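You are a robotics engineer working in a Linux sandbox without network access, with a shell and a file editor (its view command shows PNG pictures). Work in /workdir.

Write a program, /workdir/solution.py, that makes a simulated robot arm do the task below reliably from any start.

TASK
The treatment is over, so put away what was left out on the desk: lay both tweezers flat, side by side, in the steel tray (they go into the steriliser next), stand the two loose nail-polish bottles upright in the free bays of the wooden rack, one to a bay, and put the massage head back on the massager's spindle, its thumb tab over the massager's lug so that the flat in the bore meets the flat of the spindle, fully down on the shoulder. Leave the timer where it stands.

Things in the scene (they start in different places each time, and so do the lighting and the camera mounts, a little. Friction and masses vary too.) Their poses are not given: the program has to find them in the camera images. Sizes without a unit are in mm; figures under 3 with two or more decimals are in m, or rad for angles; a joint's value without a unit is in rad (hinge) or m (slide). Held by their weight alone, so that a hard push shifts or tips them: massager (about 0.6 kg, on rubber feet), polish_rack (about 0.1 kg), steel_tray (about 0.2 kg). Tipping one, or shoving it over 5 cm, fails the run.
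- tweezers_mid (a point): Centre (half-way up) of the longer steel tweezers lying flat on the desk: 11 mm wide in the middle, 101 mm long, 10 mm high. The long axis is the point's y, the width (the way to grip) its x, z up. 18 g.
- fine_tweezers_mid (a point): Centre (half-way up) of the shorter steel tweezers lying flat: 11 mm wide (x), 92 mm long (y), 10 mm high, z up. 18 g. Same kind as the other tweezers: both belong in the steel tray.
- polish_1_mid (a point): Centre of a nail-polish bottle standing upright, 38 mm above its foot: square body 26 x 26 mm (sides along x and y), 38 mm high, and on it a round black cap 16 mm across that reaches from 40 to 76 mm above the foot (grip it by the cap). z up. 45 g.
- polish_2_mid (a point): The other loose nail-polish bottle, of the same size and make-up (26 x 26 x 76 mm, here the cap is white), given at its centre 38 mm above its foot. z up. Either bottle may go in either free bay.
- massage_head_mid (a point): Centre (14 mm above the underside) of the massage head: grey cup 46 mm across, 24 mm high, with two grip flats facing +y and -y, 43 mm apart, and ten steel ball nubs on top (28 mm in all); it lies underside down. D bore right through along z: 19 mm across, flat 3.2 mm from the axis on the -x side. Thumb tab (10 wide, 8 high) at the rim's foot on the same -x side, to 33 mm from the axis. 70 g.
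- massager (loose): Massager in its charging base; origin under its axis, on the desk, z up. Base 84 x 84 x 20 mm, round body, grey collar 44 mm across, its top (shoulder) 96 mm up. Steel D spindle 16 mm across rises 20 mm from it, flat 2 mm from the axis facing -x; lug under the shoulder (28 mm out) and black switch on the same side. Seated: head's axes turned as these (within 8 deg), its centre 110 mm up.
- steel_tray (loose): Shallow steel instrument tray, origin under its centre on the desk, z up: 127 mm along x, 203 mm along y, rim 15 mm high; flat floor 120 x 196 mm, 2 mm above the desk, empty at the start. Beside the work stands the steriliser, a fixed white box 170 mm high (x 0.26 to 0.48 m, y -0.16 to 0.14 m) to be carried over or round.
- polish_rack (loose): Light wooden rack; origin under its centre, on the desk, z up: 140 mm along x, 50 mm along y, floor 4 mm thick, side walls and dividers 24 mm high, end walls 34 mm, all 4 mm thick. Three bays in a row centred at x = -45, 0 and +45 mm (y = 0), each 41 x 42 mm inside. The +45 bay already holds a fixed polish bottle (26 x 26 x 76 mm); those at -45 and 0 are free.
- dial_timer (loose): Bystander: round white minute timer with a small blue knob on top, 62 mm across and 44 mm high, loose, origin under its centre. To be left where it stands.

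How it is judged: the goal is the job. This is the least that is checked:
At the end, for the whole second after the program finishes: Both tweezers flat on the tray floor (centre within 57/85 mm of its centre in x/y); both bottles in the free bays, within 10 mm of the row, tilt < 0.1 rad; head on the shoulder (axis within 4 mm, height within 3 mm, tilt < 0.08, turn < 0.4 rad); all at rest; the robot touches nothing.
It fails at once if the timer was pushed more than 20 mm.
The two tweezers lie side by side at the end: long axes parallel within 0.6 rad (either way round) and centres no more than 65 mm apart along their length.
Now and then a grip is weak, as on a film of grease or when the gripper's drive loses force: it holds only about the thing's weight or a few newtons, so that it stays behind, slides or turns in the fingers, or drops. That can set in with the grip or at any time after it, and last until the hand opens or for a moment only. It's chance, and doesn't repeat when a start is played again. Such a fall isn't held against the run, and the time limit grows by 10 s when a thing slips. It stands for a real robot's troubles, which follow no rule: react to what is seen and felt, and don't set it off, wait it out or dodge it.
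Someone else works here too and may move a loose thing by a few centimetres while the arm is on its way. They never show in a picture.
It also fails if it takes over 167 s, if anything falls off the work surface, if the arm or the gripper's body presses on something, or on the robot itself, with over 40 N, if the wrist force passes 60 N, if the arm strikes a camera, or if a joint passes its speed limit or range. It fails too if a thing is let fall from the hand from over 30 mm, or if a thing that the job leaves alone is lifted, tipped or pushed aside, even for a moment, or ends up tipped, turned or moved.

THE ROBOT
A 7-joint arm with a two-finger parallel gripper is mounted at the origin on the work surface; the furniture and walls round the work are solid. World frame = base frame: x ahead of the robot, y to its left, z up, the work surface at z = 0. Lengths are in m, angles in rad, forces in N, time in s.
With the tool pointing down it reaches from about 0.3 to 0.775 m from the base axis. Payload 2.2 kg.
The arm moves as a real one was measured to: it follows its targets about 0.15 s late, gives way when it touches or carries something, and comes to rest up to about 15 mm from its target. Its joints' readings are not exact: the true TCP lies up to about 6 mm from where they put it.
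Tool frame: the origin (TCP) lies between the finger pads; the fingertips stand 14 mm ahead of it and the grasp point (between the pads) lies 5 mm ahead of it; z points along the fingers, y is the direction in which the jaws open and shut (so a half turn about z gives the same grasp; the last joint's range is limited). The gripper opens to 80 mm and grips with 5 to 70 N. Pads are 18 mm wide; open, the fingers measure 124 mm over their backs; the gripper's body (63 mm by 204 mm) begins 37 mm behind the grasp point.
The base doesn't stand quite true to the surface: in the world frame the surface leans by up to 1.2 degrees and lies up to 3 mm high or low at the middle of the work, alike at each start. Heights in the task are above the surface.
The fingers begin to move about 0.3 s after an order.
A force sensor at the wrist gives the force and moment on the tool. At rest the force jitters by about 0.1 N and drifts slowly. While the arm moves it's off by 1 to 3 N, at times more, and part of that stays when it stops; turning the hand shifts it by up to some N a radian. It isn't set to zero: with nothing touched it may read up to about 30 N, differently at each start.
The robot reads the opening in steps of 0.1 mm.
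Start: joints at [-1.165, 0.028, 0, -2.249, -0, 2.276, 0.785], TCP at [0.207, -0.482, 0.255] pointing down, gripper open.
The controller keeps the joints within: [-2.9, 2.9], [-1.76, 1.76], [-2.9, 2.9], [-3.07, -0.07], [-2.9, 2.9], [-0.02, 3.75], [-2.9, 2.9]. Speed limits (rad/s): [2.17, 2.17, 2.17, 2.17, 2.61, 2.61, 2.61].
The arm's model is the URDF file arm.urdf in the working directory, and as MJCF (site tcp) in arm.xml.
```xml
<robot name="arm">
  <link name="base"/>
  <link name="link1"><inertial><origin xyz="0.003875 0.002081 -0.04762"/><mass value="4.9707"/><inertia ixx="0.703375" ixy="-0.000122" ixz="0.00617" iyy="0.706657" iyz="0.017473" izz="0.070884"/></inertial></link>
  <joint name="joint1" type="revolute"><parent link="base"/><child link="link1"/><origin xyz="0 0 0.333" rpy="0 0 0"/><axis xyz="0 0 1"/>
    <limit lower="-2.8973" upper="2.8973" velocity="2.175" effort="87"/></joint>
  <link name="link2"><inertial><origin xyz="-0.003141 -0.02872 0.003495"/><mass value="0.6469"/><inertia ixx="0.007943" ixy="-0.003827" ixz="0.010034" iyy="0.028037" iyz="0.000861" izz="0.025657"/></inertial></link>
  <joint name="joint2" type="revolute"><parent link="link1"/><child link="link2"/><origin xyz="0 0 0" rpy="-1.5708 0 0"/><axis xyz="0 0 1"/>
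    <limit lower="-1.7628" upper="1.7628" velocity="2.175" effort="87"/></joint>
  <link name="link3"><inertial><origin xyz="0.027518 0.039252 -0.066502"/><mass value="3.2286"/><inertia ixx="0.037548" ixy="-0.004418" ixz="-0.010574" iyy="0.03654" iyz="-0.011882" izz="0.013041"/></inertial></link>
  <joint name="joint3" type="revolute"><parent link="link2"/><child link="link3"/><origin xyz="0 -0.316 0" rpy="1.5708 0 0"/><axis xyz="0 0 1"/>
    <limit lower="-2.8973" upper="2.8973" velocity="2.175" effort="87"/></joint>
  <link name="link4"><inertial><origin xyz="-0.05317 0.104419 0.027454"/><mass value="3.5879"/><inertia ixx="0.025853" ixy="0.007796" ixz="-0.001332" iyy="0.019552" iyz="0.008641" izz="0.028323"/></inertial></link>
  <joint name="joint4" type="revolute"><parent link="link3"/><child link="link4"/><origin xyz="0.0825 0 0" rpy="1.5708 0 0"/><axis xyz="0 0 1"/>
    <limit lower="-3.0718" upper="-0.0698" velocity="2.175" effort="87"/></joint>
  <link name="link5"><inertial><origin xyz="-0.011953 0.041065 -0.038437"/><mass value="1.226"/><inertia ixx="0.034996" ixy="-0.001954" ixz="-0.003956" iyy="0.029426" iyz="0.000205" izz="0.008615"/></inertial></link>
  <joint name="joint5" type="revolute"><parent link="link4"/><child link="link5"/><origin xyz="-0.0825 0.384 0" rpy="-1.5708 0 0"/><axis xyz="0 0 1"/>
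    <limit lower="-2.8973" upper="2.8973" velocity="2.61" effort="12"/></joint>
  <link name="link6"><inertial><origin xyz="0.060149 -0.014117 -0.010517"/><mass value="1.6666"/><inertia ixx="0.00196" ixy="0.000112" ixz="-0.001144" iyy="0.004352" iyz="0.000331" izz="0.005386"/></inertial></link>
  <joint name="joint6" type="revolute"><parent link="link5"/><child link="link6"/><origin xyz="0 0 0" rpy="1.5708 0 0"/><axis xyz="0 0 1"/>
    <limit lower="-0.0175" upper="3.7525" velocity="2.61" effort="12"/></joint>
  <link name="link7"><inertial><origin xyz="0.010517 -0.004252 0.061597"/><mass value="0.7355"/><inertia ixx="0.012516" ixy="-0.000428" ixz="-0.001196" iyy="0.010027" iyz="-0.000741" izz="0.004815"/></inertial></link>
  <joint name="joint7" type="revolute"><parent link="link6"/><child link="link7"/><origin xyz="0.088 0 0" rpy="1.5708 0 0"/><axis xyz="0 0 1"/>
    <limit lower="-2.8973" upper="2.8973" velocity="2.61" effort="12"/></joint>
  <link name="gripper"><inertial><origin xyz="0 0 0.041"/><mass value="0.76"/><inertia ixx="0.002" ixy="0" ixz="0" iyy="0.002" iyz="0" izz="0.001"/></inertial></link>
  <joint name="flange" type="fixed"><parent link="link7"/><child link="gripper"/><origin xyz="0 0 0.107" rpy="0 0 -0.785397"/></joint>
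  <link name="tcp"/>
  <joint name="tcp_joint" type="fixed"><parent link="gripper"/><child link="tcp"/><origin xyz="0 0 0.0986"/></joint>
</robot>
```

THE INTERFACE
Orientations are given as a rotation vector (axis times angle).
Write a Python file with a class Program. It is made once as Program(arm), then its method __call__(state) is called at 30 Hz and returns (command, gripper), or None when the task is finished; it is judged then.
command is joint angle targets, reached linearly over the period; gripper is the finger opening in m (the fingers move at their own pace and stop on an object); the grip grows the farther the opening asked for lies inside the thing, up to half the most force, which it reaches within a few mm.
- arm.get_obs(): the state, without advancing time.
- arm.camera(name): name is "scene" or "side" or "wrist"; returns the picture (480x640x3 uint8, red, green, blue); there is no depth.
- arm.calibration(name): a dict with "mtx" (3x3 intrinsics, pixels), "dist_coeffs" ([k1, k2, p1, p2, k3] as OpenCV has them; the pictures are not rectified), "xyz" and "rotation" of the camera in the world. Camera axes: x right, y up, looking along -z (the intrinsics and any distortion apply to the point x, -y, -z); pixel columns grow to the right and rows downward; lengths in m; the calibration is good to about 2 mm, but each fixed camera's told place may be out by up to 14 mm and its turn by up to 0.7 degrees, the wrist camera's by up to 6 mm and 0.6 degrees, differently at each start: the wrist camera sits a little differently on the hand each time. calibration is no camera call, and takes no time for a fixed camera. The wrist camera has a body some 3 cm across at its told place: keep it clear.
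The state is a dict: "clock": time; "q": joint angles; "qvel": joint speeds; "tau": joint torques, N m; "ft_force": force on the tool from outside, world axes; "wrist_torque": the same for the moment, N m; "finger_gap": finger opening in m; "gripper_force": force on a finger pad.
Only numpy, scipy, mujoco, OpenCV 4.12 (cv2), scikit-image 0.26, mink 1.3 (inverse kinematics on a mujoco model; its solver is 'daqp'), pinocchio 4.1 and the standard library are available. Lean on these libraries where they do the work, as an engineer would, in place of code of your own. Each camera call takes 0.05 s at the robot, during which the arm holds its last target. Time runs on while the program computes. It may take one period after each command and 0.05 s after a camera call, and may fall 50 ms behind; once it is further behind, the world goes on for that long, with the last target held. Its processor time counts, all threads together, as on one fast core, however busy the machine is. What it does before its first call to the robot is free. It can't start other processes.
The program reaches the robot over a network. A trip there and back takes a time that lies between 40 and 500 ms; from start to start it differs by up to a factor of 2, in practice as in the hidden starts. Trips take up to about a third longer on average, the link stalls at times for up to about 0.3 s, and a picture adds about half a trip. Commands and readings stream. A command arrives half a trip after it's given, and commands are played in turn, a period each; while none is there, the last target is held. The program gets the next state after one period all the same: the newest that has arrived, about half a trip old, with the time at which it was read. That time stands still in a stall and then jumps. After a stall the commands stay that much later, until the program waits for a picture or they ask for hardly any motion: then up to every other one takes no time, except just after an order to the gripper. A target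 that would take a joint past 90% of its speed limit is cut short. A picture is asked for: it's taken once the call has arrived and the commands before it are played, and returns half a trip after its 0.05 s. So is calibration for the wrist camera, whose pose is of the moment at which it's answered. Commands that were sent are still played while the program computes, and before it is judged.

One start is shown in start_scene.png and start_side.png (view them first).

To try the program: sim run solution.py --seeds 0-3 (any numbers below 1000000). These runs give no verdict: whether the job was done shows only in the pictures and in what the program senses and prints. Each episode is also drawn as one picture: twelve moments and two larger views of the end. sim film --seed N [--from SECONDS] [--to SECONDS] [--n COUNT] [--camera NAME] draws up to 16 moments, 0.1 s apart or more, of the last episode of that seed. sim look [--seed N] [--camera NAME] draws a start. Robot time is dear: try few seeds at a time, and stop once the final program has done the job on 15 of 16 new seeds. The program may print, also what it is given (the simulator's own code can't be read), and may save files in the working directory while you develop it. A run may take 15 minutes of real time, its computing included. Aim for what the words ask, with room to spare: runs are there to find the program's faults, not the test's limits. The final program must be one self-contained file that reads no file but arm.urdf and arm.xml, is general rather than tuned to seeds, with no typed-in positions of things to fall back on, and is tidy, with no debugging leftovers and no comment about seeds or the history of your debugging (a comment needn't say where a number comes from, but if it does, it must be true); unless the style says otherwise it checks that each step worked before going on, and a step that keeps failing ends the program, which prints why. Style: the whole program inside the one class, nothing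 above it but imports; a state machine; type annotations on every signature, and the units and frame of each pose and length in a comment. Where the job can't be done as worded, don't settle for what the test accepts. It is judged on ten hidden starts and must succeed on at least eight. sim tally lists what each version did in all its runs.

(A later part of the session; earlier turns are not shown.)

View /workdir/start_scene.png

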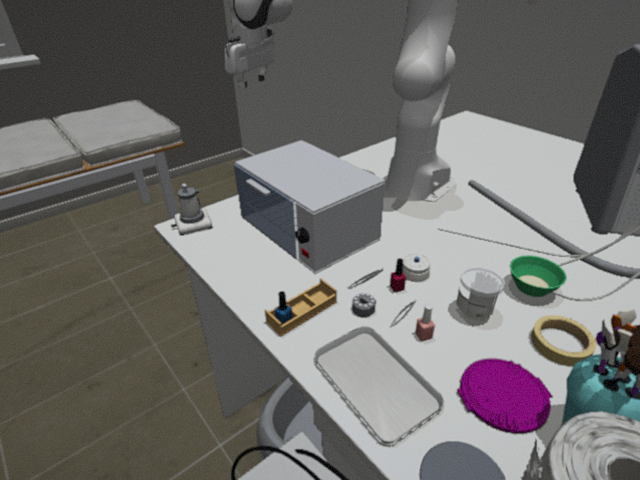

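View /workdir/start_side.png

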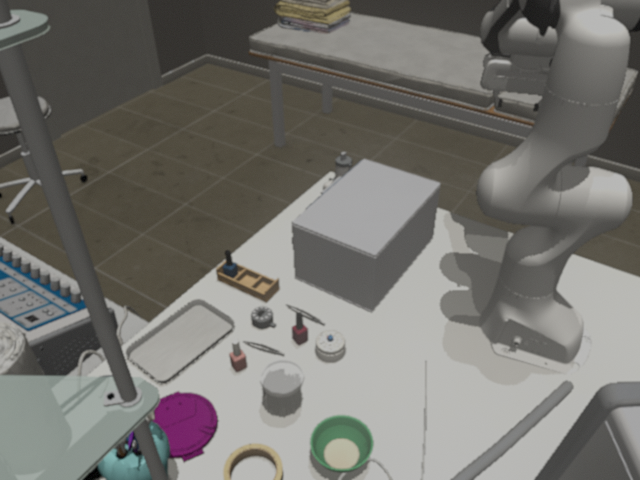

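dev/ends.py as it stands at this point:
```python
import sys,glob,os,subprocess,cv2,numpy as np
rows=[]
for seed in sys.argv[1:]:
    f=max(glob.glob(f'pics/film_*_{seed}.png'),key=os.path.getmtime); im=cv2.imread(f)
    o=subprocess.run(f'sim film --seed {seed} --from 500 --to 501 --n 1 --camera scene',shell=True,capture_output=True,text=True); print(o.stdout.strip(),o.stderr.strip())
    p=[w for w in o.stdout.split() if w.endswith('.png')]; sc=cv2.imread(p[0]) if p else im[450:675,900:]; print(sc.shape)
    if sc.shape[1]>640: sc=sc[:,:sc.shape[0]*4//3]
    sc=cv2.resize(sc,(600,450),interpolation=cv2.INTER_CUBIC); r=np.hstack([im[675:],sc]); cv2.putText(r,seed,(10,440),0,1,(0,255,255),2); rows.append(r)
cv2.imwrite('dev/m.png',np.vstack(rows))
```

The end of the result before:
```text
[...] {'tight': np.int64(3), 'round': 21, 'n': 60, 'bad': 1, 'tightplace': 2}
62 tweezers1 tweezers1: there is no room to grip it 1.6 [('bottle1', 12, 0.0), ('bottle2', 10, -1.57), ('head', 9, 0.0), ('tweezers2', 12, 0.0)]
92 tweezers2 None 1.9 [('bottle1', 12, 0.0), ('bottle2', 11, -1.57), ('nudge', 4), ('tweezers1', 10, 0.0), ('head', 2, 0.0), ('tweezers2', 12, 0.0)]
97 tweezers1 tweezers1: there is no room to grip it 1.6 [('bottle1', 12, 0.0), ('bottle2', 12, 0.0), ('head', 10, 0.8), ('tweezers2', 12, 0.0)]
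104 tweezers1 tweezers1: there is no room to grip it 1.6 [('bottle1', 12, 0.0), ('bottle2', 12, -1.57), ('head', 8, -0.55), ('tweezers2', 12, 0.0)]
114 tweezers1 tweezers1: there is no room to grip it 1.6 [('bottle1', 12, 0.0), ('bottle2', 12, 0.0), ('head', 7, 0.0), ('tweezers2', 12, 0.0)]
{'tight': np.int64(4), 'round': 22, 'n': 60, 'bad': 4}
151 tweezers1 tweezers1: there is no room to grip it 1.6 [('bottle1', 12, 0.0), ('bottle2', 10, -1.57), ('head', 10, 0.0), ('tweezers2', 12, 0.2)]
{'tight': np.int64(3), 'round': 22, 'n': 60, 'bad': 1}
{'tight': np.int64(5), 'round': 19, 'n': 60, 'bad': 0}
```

```bash
cd /workdir && OMP_NUM_THREADS=1 python dev/mc2.py 1 33 62 97 104 114 151 | grep -v "^tweezers1\|   tweezers1" | cut -c1-330
```

```text
33 tweezers1
{'tray': (554.0, 411.0, 0.1), 'rack': (551.0, 208.0, -0.07), 'massager': (553.0, -233.0, 0.01), 'timer': (279.0, 249.0, 0.0), 'bottle1': (506.0, 211.0, 1.51), 'bottle2': (551.0, 208.0, -1.64), 'head': (553.0, -233.0, 0.01), 'tweezers1': (411.0, 181.0, 0.35), 'tweezers2': (573.0, 412.0, 1.67)}
   start [0.399 0.159 0.019 1.571 0.3  ] (True, [(-4.0, 'tipA', 'tweezers1'), (-2.8, 'hand', 'bottle1'), (-0.1, 'hand', 'fix0'), (6.3, 'hand', 'rack')])
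   end [0.399 0.245 0.019 1.571 0.   ] (True, [(-2.4, 'hand', 'bottle1'), (5.7, 'l6a', 'fix0')])
62 tweezers1
{'tray': (557.0, 419.0, 0.07), 'rack': (554.0, 217.0, 0.07), 'massager': (541.0, -228.0, -0.24), 'timer': (284.0, 249.0, 0.0), 'bottle1': (509.0, 214.0, 1.64), 'bottle2': (554.0, 217.0, -1.5), 'head': (541.0, -228.0, -0.24), 'tweezers1': (370.0, 177.0, 0.15), 'tweezers2': (576.0, 420.0, 1.64)}
   start [0.37  0.155 0.019 1.571 0.3  ] (True, [(-3.2, 'hand', 'fix0'), (3.6, 'l7', 'fix0'), (4.2, 'tipA', 'fix0'), (4.2, 'tipB', 'fix0')])
   end [0.37  0.245 0.019 1.571 0.   ] (True, [(4.1, 'load', 'timer'), (4.6, 'l6a', 'fix0'), (7.0, 'hand', 'timer')])
97 tweezers1
{'tray': (558.0, 404.0, 0.0), 'rack': (524.0, -230.0, -0.03), 'massager': (536.0, 204.0, 0.17), 'timer': (285.0, 253.0, 0.0), 'bottle1': (479.0, -229.0, -1.6), 'bottle2': (524.0, -230.0, -0.03), 'head': (536.0, 204.0, 0.17), 'tweezers1': (353.0, 209.0, -0.01), 'tweezers2': (577.0, 405.0, 1.58)}
   start [0.378 0.179 0.019 1.571 0.16 ] (True, [])
   end [0.39  0.245 0.019 1.571 0.   ] (True, [(-2.4, 'load', 'timer'), (5.3, 'l6a', 'fix0'), (7.0, 'hand', 'timer')])
104 tweezers1
{'tray': (562.0, 416.0, -0.07), 'rack': (545.0, 214.0, 0.03), 'massager': (552.0, -235.0, 0.29), 'timer': (278.0, 264.0, 0.0), 'bottle1': (500.0, 213.0, 1.6), 'bottle2': (545.0, 214.0, 1.6), 'head': (552.0, -235.0, 0.29), 'tweezers1': (408.0, 178.0, 0.35), 'tweezers2': (581.0, 415.0, -1.64)}
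   start [0.396 0.156 0.019 1.571 0.3  ] (True, [(-4.1, 'tipA', 'tweezers1'), (-2.6, 'hand', 'fix0'), (-2.4, 'hand', 'bottle1'), (4.2, 'l7', 'fix0')])
   end [0.384 0.245 0.019 1.571 0.   ] (True, [(5.1, 'l6a', 'fix0'), (6.3, 'hand', 'bottle1'), (7.0, 'hand', 'timer')])
114 tweezers1
{'tray': (560.0, 391.0, -0.02), 'rack': (545.0, -232.0, 0.09), 'massager': (547.0, 211.0, -0.35), 'timer': (278.0, 248.0, 0.0), 'bottle1': (501.0, -236.0, -1.48), 'bottle2': (545.0, -232.0, 0.09), 'head': (547.0, 211.0, -0.35), 'tweezers1': (397.0, 175.0, -0.3), 'tweezers2': (579.0, 391.0, 1.55)}
   start [0.372 0.153 0.019 1.571 0.3  ] (True, [(-5.3, 'hand', 'fix0'), (1.5, 'l7', 'fix0'), (2.1, 'tipA', 'fix0'), (2.1, 'tipB', 'fix0')])
   end [0.372 0.245 0.019 1.571 0.   ] (True, [(4.7, 'l6a', 'fix0'), (7.0, 'hand', 'timer')])
151 tweezers1
{'tray': (555.0, 401.0, 0.05), 'rack': (539.0, -234.0, -0.01), 'massager': (535.0, 217.0, -0.02), 'timer': (277.0, 276.0, 0.0), 'bottle1': (494.0, -234.0, 1.56), 'bottle2': (539.0, -234.0, -1.59), 'head': (535.0, 217.0, -0.02), 'tweezers1': (380.0, 177.0, -0.25), 'tweezers2': (574.0, 402.0, -1.52)}
   start [0.38  0.155 0.019 1.571 0.3  ] (True, [(-3.9, 'hand', 'fix0'), (2.5, 'tipB', 'tweezers1'), (2.9, 'l7', 'fix0'), (3.5, 'tipA', 'fix0')])
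   end [0.38  0.245 0.019 1.571 0.   ] (True, [(4.9, 'l6a', 'fix0'), (7.0, 'hand', 'timer')])
```

```bash
cd /workdir && sim run solution.py --seeds 108-111 && python dev/ends.py 108 109 110 111 >/dev/null
```

View /workdir/dev/m.png

```text
seed 108: ran (96.15 s, 3.83 s of it while the program computed)
  peaks (forces smoothed over 0.04 s; joint_speed as a share of its limit): {'wrist_N': 7.77, 'joint_speed': 0.65}; upsets: ['tweezers was moved 27 mm at 6.1 s']
  printed:
    21.8 s: bottle 1 is in its place.
    35.1 s: bottle 2 is in its place.
    55.2 s: head is in its place.
    72.1 s: tweezers 2 is in its place.
    94.4 s: tweezers 1 is in its place.
    94.7 s: everything is put away.
seed 109: ran (101.99 s, 4.8 s of it while the program computed)
  peaks (forces smoothed over 0.04 s; joint_speed as a share of its limit): {'wrist_N': 8.4, 'joint_speed': 0.64}
  printed:
    25.4 s: bottle 1 is in its place.
    43.1 s: bottle 2 is in its place.
    62.9 s: head is in its place.
    78.2 s: tweezers 2 is in its place.
    100.2 s: tweezers 1 is in its place.
    100.5 s: everything is put away.
seed 110: ran (99.94 s, 5.1 s of it while the program computed)
  peaks (forces smoothed over 0.04 s; joint_speed as a share of its limit): {'wrist_N': 7.9, 'joint_speed': 0.63}
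  printed:
    24.3 s: bottle 1 is in its place.
    42.5 s: bottle 2 is in its place.
    61.1 s: head is in its place.
    76.2 s: tweezers 1 is in its place.
    98.2 s: tweezers 2 is in its place.
    98.4 s: everything is put away.
seed 111: ran (111.61 s, 5.11 s of it while the program computed)
  peaks (forces smoothed over 0.04 s; joint_speed as a share of its limit): {'wrist_N': 8.45, 'joint_speed': 0.64}
  printed:
    25.2 s: bottle 1 is in its place.
    31.7 s, lift bottle 2: the grip has gone weak
    51.9 s: bottle 2 is in its place.
    72.0 s: head is in its place.
    87.2 s: tweezers 1 is in its place.
    109.7 s: tweezers 2 is in its place.
    110.1 s: everything is put away.
seed 108 drawn, picture: /workdir/pics/film_36_108.png
seed 109 drawn, picture: /workdir/pics/film_36_109.png
seed 110 drawn, picture: /workdir/pics/film_36_110.png
seed 111 drawn, picture: /workdir/pics/film_36_111.png
4 run
```

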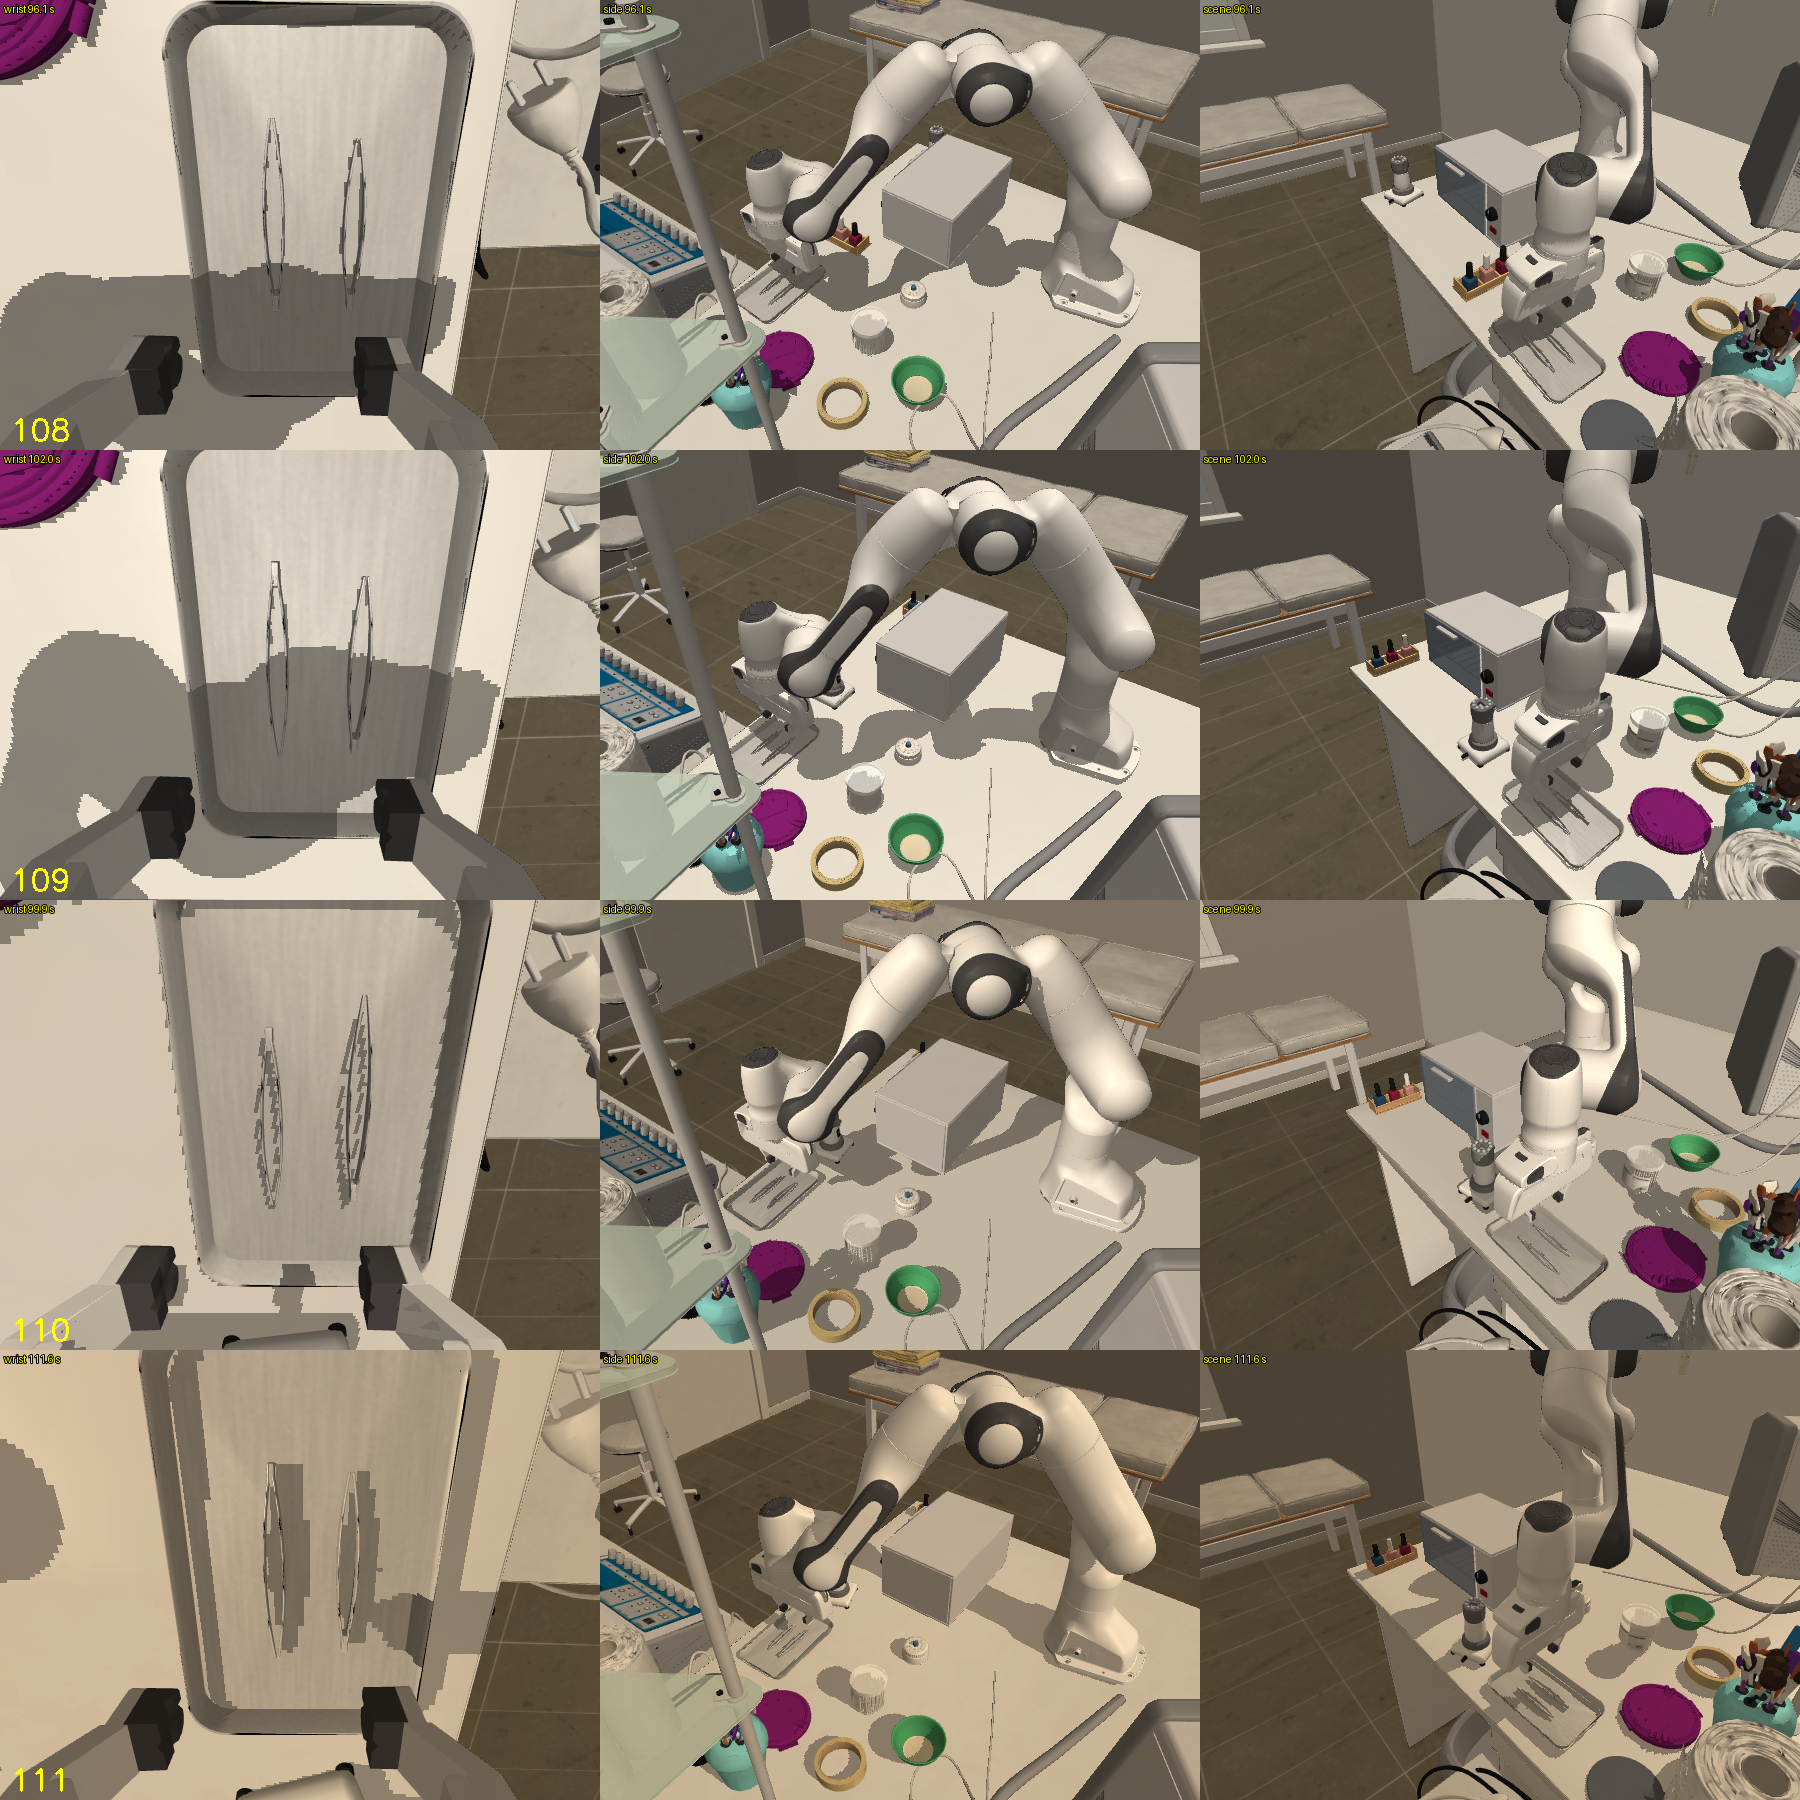

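```bash
cd /workdir && sim run solution.py --seeds 112-115 && python dev/ends.py 112 113 114 115 >/dev/null
```

View /workdir/dev/m.png

```text
seed 112: ran (104.64 s, 5.7 s of it while the program computed)
  peaks (forces smoothed over 0.04 s; joint_speed as a share of its limit): {'wrist_N': 8.11, 'joint_speed': 0.63}
  printed:
    25.0 s: bottle 1 is in its place.
    43.8 s: bottle 2 is in its place.
    65.5 s: head is in its place.
    80.6 s: tweezers 1 is in its place.
    102.8 s: tweezers 2 is in its place.
    103.1 s: everything is put away.
seed 113: ran (99.89 s, 5.89 s of it while the program computed)
  peaks (forces smoothed over 0.04 s; joint_speed as a share of its limit): {'wrist_N': 8.44, 'joint_speed': 0.63}
  printed:
    23.7 s: bottle 1 is in its place.
    38.7 s: bottle 2 is in its place.
    58.3 s: head is in its place.
    75.4 s: tweezers 2 is in its place.
    97.9 s: tweezers 1 is in its place.
    98.3 s: everything is put away.
seed 114: ran (99.93 s, 4.79 s of it while the program computed)
  peaks (forces smoothed over 0.04 s; joint_speed as a share of its limit): {'wrist_N': 7.71, 'joint_speed': 0.62}
  printed:
    24.2 s: bottle 1 is in its place.
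    42.4 s: bottle 2 is in its place.
    60.7 s: head is in its place.
    75.8 s: tweezers 2 is in its place.
    98.1 s: tweezers 1 is in its place.
    98.4 s: everything is put away.
seed 115: ran (117.99 s, 6.13 s of it while the program computed)
  peaks (forces smoothed over 0.04 s; joint_speed as a share of its limit): {'wrist_N': 7.73, 'joint_speed': 0.64}
  printed:
    13.4 s, lift bottle 1: the grip has gone weak
    31.9 s: bottle 1 is in its place.
    46.3 s: bottle 2 is in its place.
    53.0 s, lift head: the grip has gone weak
    76.2 s: head is in its place.
    93.2 s: tweezers 2 is in its place.
    116.2 s: tweezers 1 is in its place.
    116.5 s: everything is put away.
seed 112 drawn, picture: /workdir/pics/film_40_112.png
seed 113 drawn, picture: /workdir/pics/film_40_113.png
seed 114 drawn, picture: /workdir/pics/film_40_114.png
seed 115 drawn, picture: /workdir/pics/film_40_115.png
4 run
```

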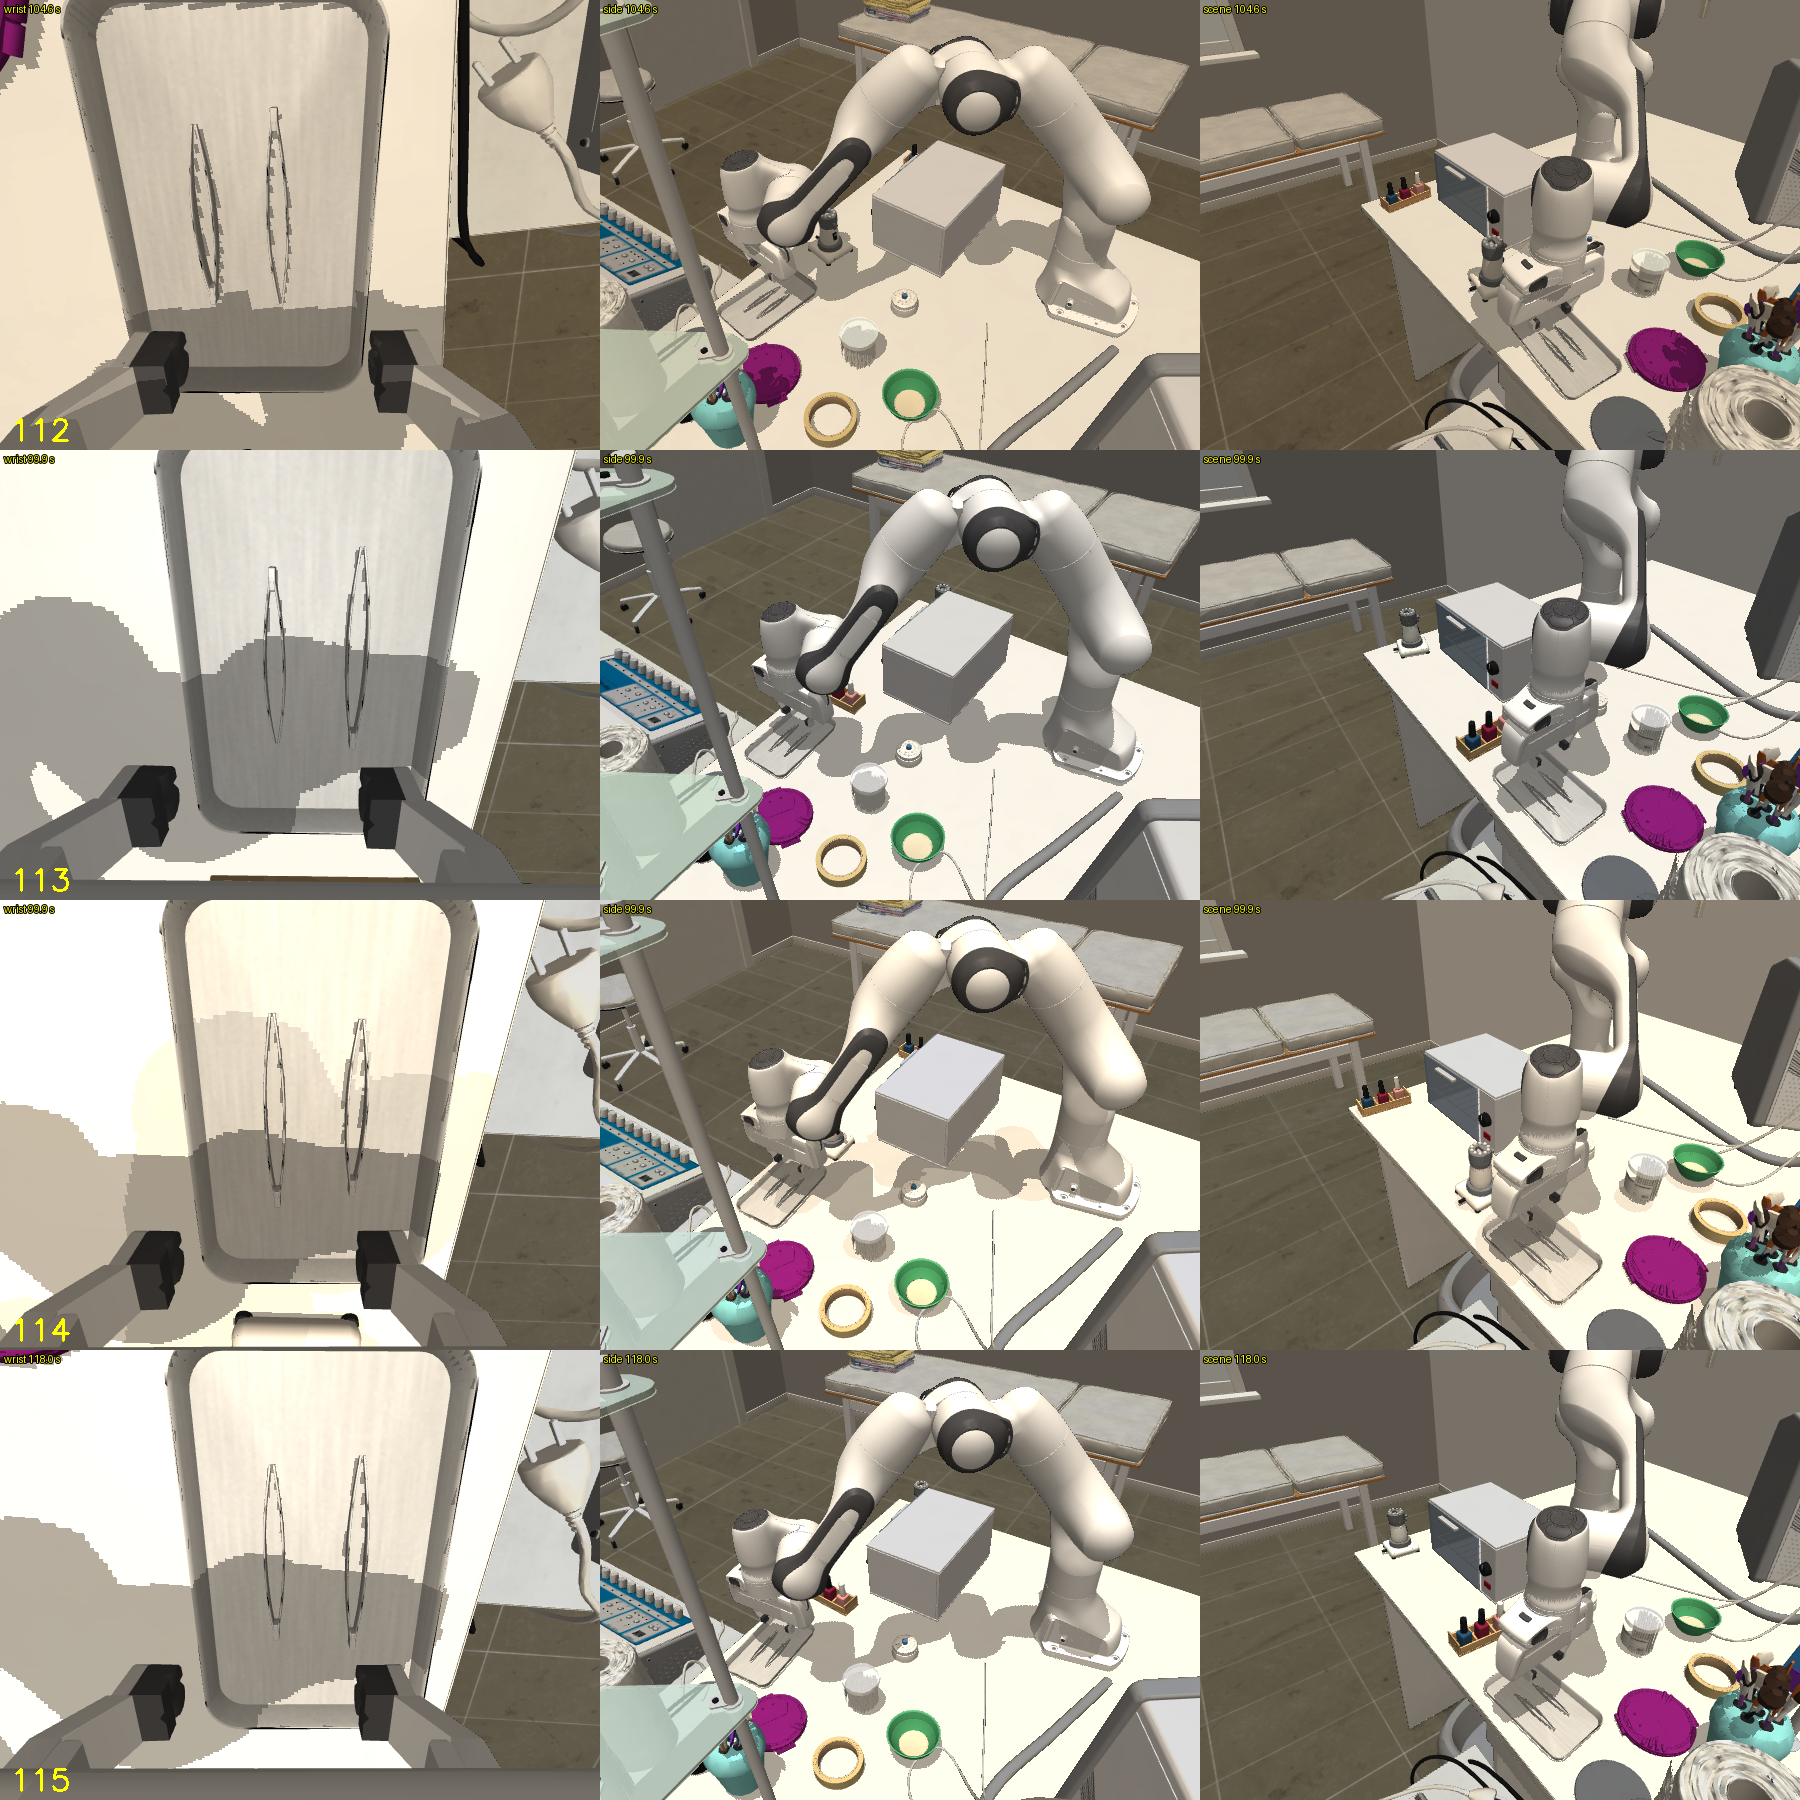

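```bash
cd /workdir && sim run solution.py --seeds 116-119 && python dev/ends.py 116 117 118 119 >/dev/null
```

View /workdir/dev/m.png

```text
seed 116: ran (97.22 s, 4.78 s of it while the program computed)
  peaks (forces smoothed over 0.04 s; joint_speed as a share of its limit): {'wrist_N': 8.11, 'joint_speed': 0.64}
  printed:
    21.6 s: bottle 1 is in its place.
    35.5 s: bottle 2 is in its place.
    57.3 s: head is in its place.
    73.3 s: tweezers 2 is in its place.
    95.5 s: tweezers 1 is in its place.
    95.8 s: everything is put away.
seed 117: ran (95.73 s, 5.29 s of it while the program computed)
  peaks (forces smoothed over 0.04 s; joint_speed as a share of its limit): {'wrist_N': 8.44, 'joint_speed': 0.65}; upsets: ['tweezers was moved 29 mm at 4.6 s']
  printed:
    22.6 s: bottle 1 is in its place.
    36.1 s: bottle 2 is in its place.
    56.7 s: head is in its place.
    73.4 s: tweezers 2 is in its place.
    94.0 s: tweezers 1 is in its place.
    94.3 s: everything is put away.
seed 118: ran (98.99 s, 4.93 s of it while the program computed)
  peaks (forces smoothed over 0.04 s; joint_speed as a share of its limit): {'wrist_N': 8.49, 'joint_speed': 0.64}; upsets: ['tweezers was moved 15 mm at 6.1 s']
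  printed:
    22.5 s: bottle 1 is in its place.
    35.8 s: bottle 2 is in its place.
    55.1 s: head is in its place.
    72.0 s: tweezers 2 is in its place.
    97.2 s: tweezers 1 is in its place.
    97.5 s: everything is put away.
seed 119: ran (106.69 s, 5.21 s of it while the program computed)
  peaks (forces smoothed over 0.04 s; joint_speed as a share of its limit): {'wrist_N': 7.59, 'joint_speed': 0.64}; upsets: ['tweezers was moved 27 mm at 6.8 s']
  printed:
    26.1 s: bottle 1 is in its place.
    44.6 s: bottle 2 is in its place.
    65.5 s: head is in its place.
    81.5 s: tweezers 2 is in its place.
    104.7 s: tweezers 1 is in its place.
    105.1 s: everything is put away.
seed 116 drawn, picture: /workdir/pics/film_44_116.png
seed 117 drawn, picture: /workdir/pics/film_44_117.png
seed 118 drawn, picture: /workdir/pics/film_44_118.png
seed 119 drawn, picture: /workdir/pics/film_44_119.png
4 run
```

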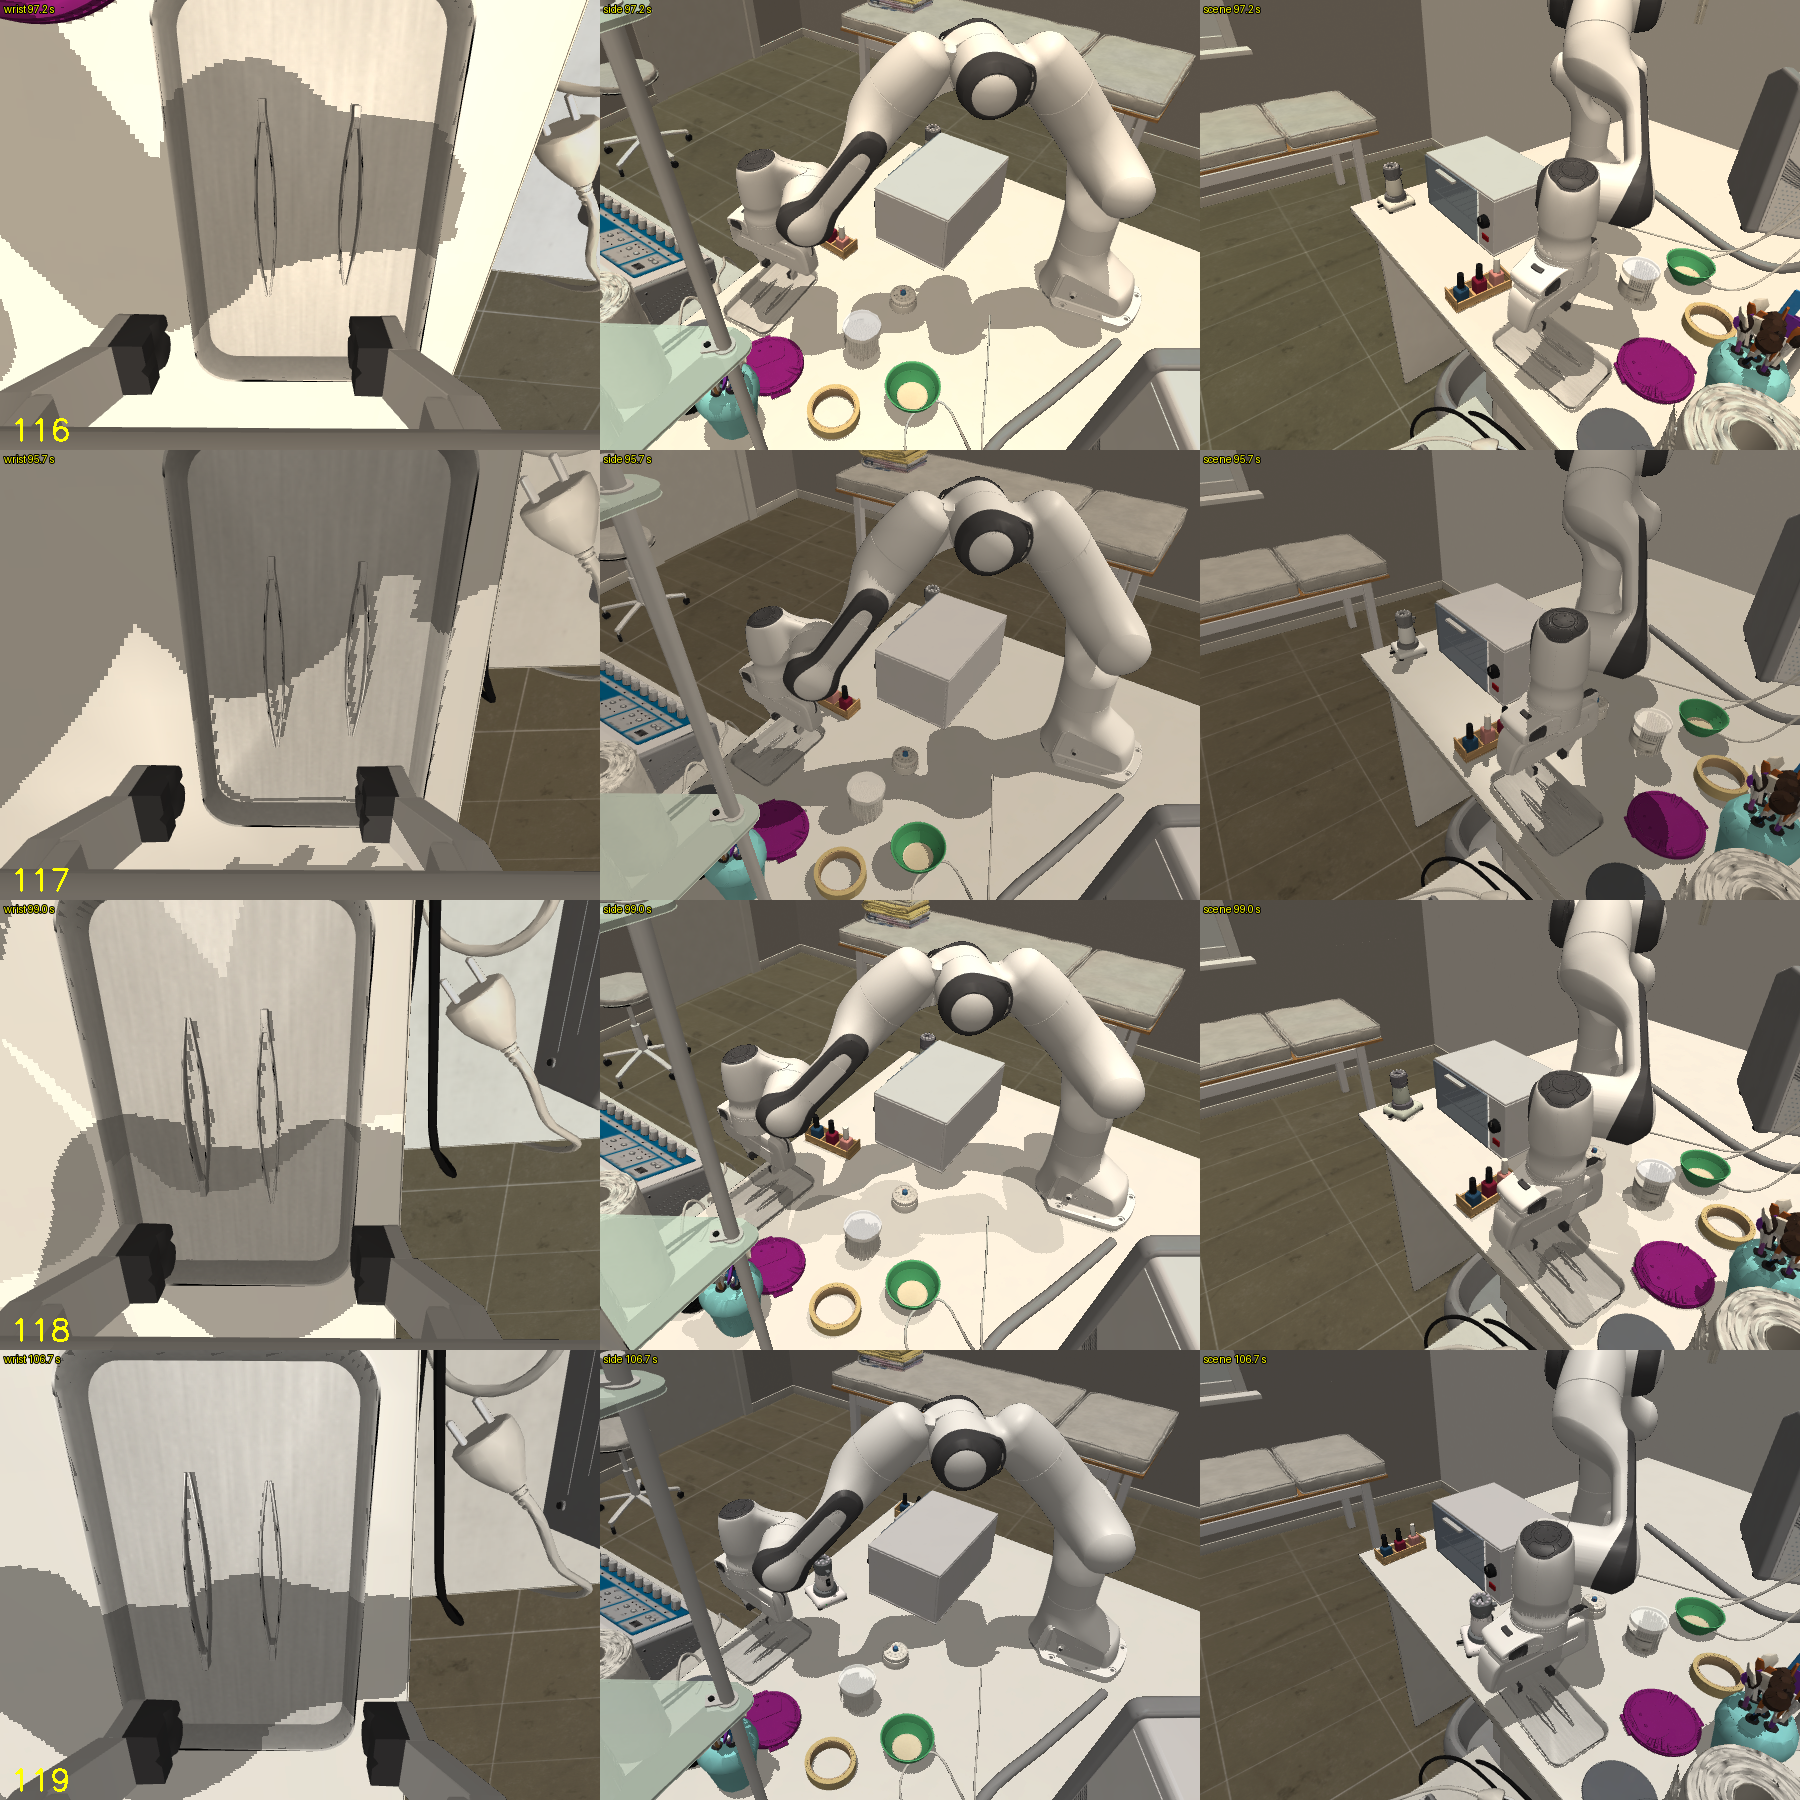

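```bash
cd /workdir && sim tally; md5sum solution.py; wc -l solution.py; python - <<'E'
import ast,re
src=open('solution.py').read(); t=ast.parse(src)
print([type(n).__name__ for n in t.body if not isinstance(n,(ast.Import,ast.ImportFrom))])
for f in ast.walk(t):
    if isinstance(f,ast.FunctionDef):
        if f.returns is None or any(a.annotation is None for a in f.args.args+f.args.kwonlyargs+([f.args.vararg] if f.args.vararg else []) if a.arg!='self'): print('unannotated',f.name)
        if len(re.findall(r'\b'+f.name+r'\b',src))<2 and not f.name.startswith('__'): print('unused',f.name)
for n in t.body:
    if isinstance(n,(ast.Import,ast.ImportFrom)):
        for a in n.names:
            if len(re.findall(r'\b'+(a.asname or a.name)+r'\b',src))<2: print('unused import',a.name)
for c in re.findall(r'^    ([A-Z_]{3,}) =',src,re.M):
    if src.count('self.'+c)==0: print('unused const',c)
E
grep -n -i -E "seed|debug|todo|open\(|from_xml_path|pickle" solution.py
```

```text
version 1, dev/p0.py: 1 runs, on seeds 0; peak wrist force 0 N, highest fall 0 mm, largest shift of a thing to be left alone 0 mm
version 2, dev/p1.py: 1 runs, on seeds 0; peak wrist force 2 N, highest fall 0 mm, largest shift of a thing to be left alone 0 mm
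version 3, dev/p2.py: 2 runs, on seeds 1,11; peak wrist force 10 N, highest fall 0 mm, largest shift of a thing to be left alone 0 mm
version 4, dev/dbg.py: 1 runs, on seeds 0; peak wrist force 9 N, highest fall 0 mm, largest shift of a thing to be left alone 0 mm
version 5, dev/dbg.py: 4 runs, on seeds 5-8; peak wrist force 62 N, highest fall 0 mm, largest shift of a thing to be left alone 0 mm
version 6, dev/dbg.py: 8 runs, on seeds 5-8,40-43; peak wrist force 8 N, highest fall 0 mm, largest shift of a thing to be left alone 0 mm
version 7, dev/dbg.py: 2 runs, on seeds 42-43; peak wrist force 8 N, highest fall 0 mm, largest shift of a thing to be left alone 0 mm
version 8, dev/dbgk.py: 1 runs, on seeds 44; peak wrist force 21 N, highest fall 0 mm, largest shift of a thing to be left alone 0 mm
version 9, dev/dbgk.py: 1 runs, on seeds 44; peak wrist force 12 N, highest fall 5 mm, largest shift of a thing to be left alone 0 mm
version 10, solution.py: 4 runs, on seeds 100-103; peak wrist force 8 N, highest fall 0 mm, largest shift of a thing to be left alone 0 mm
version 11, dev/dbg.py: 3 runs, on seeds 100,102-103; peak wrist force 4 N, highest fall 0 mm, largest shift of a thing to be left alone 0 mm
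version 12, solution.py as it stands: 16 runs, on seeds 104-119; peak wrist force 8 N, highest fall 0 mm, largest shift of a thing to be left alone 0 mm
954521e2991ee4d726108b0a90dfe28b  solution.py
1332 solution.py
['ClassDef']
650:        self.model = mujoco.MjModel.from_xml_path("arm.xml")
```

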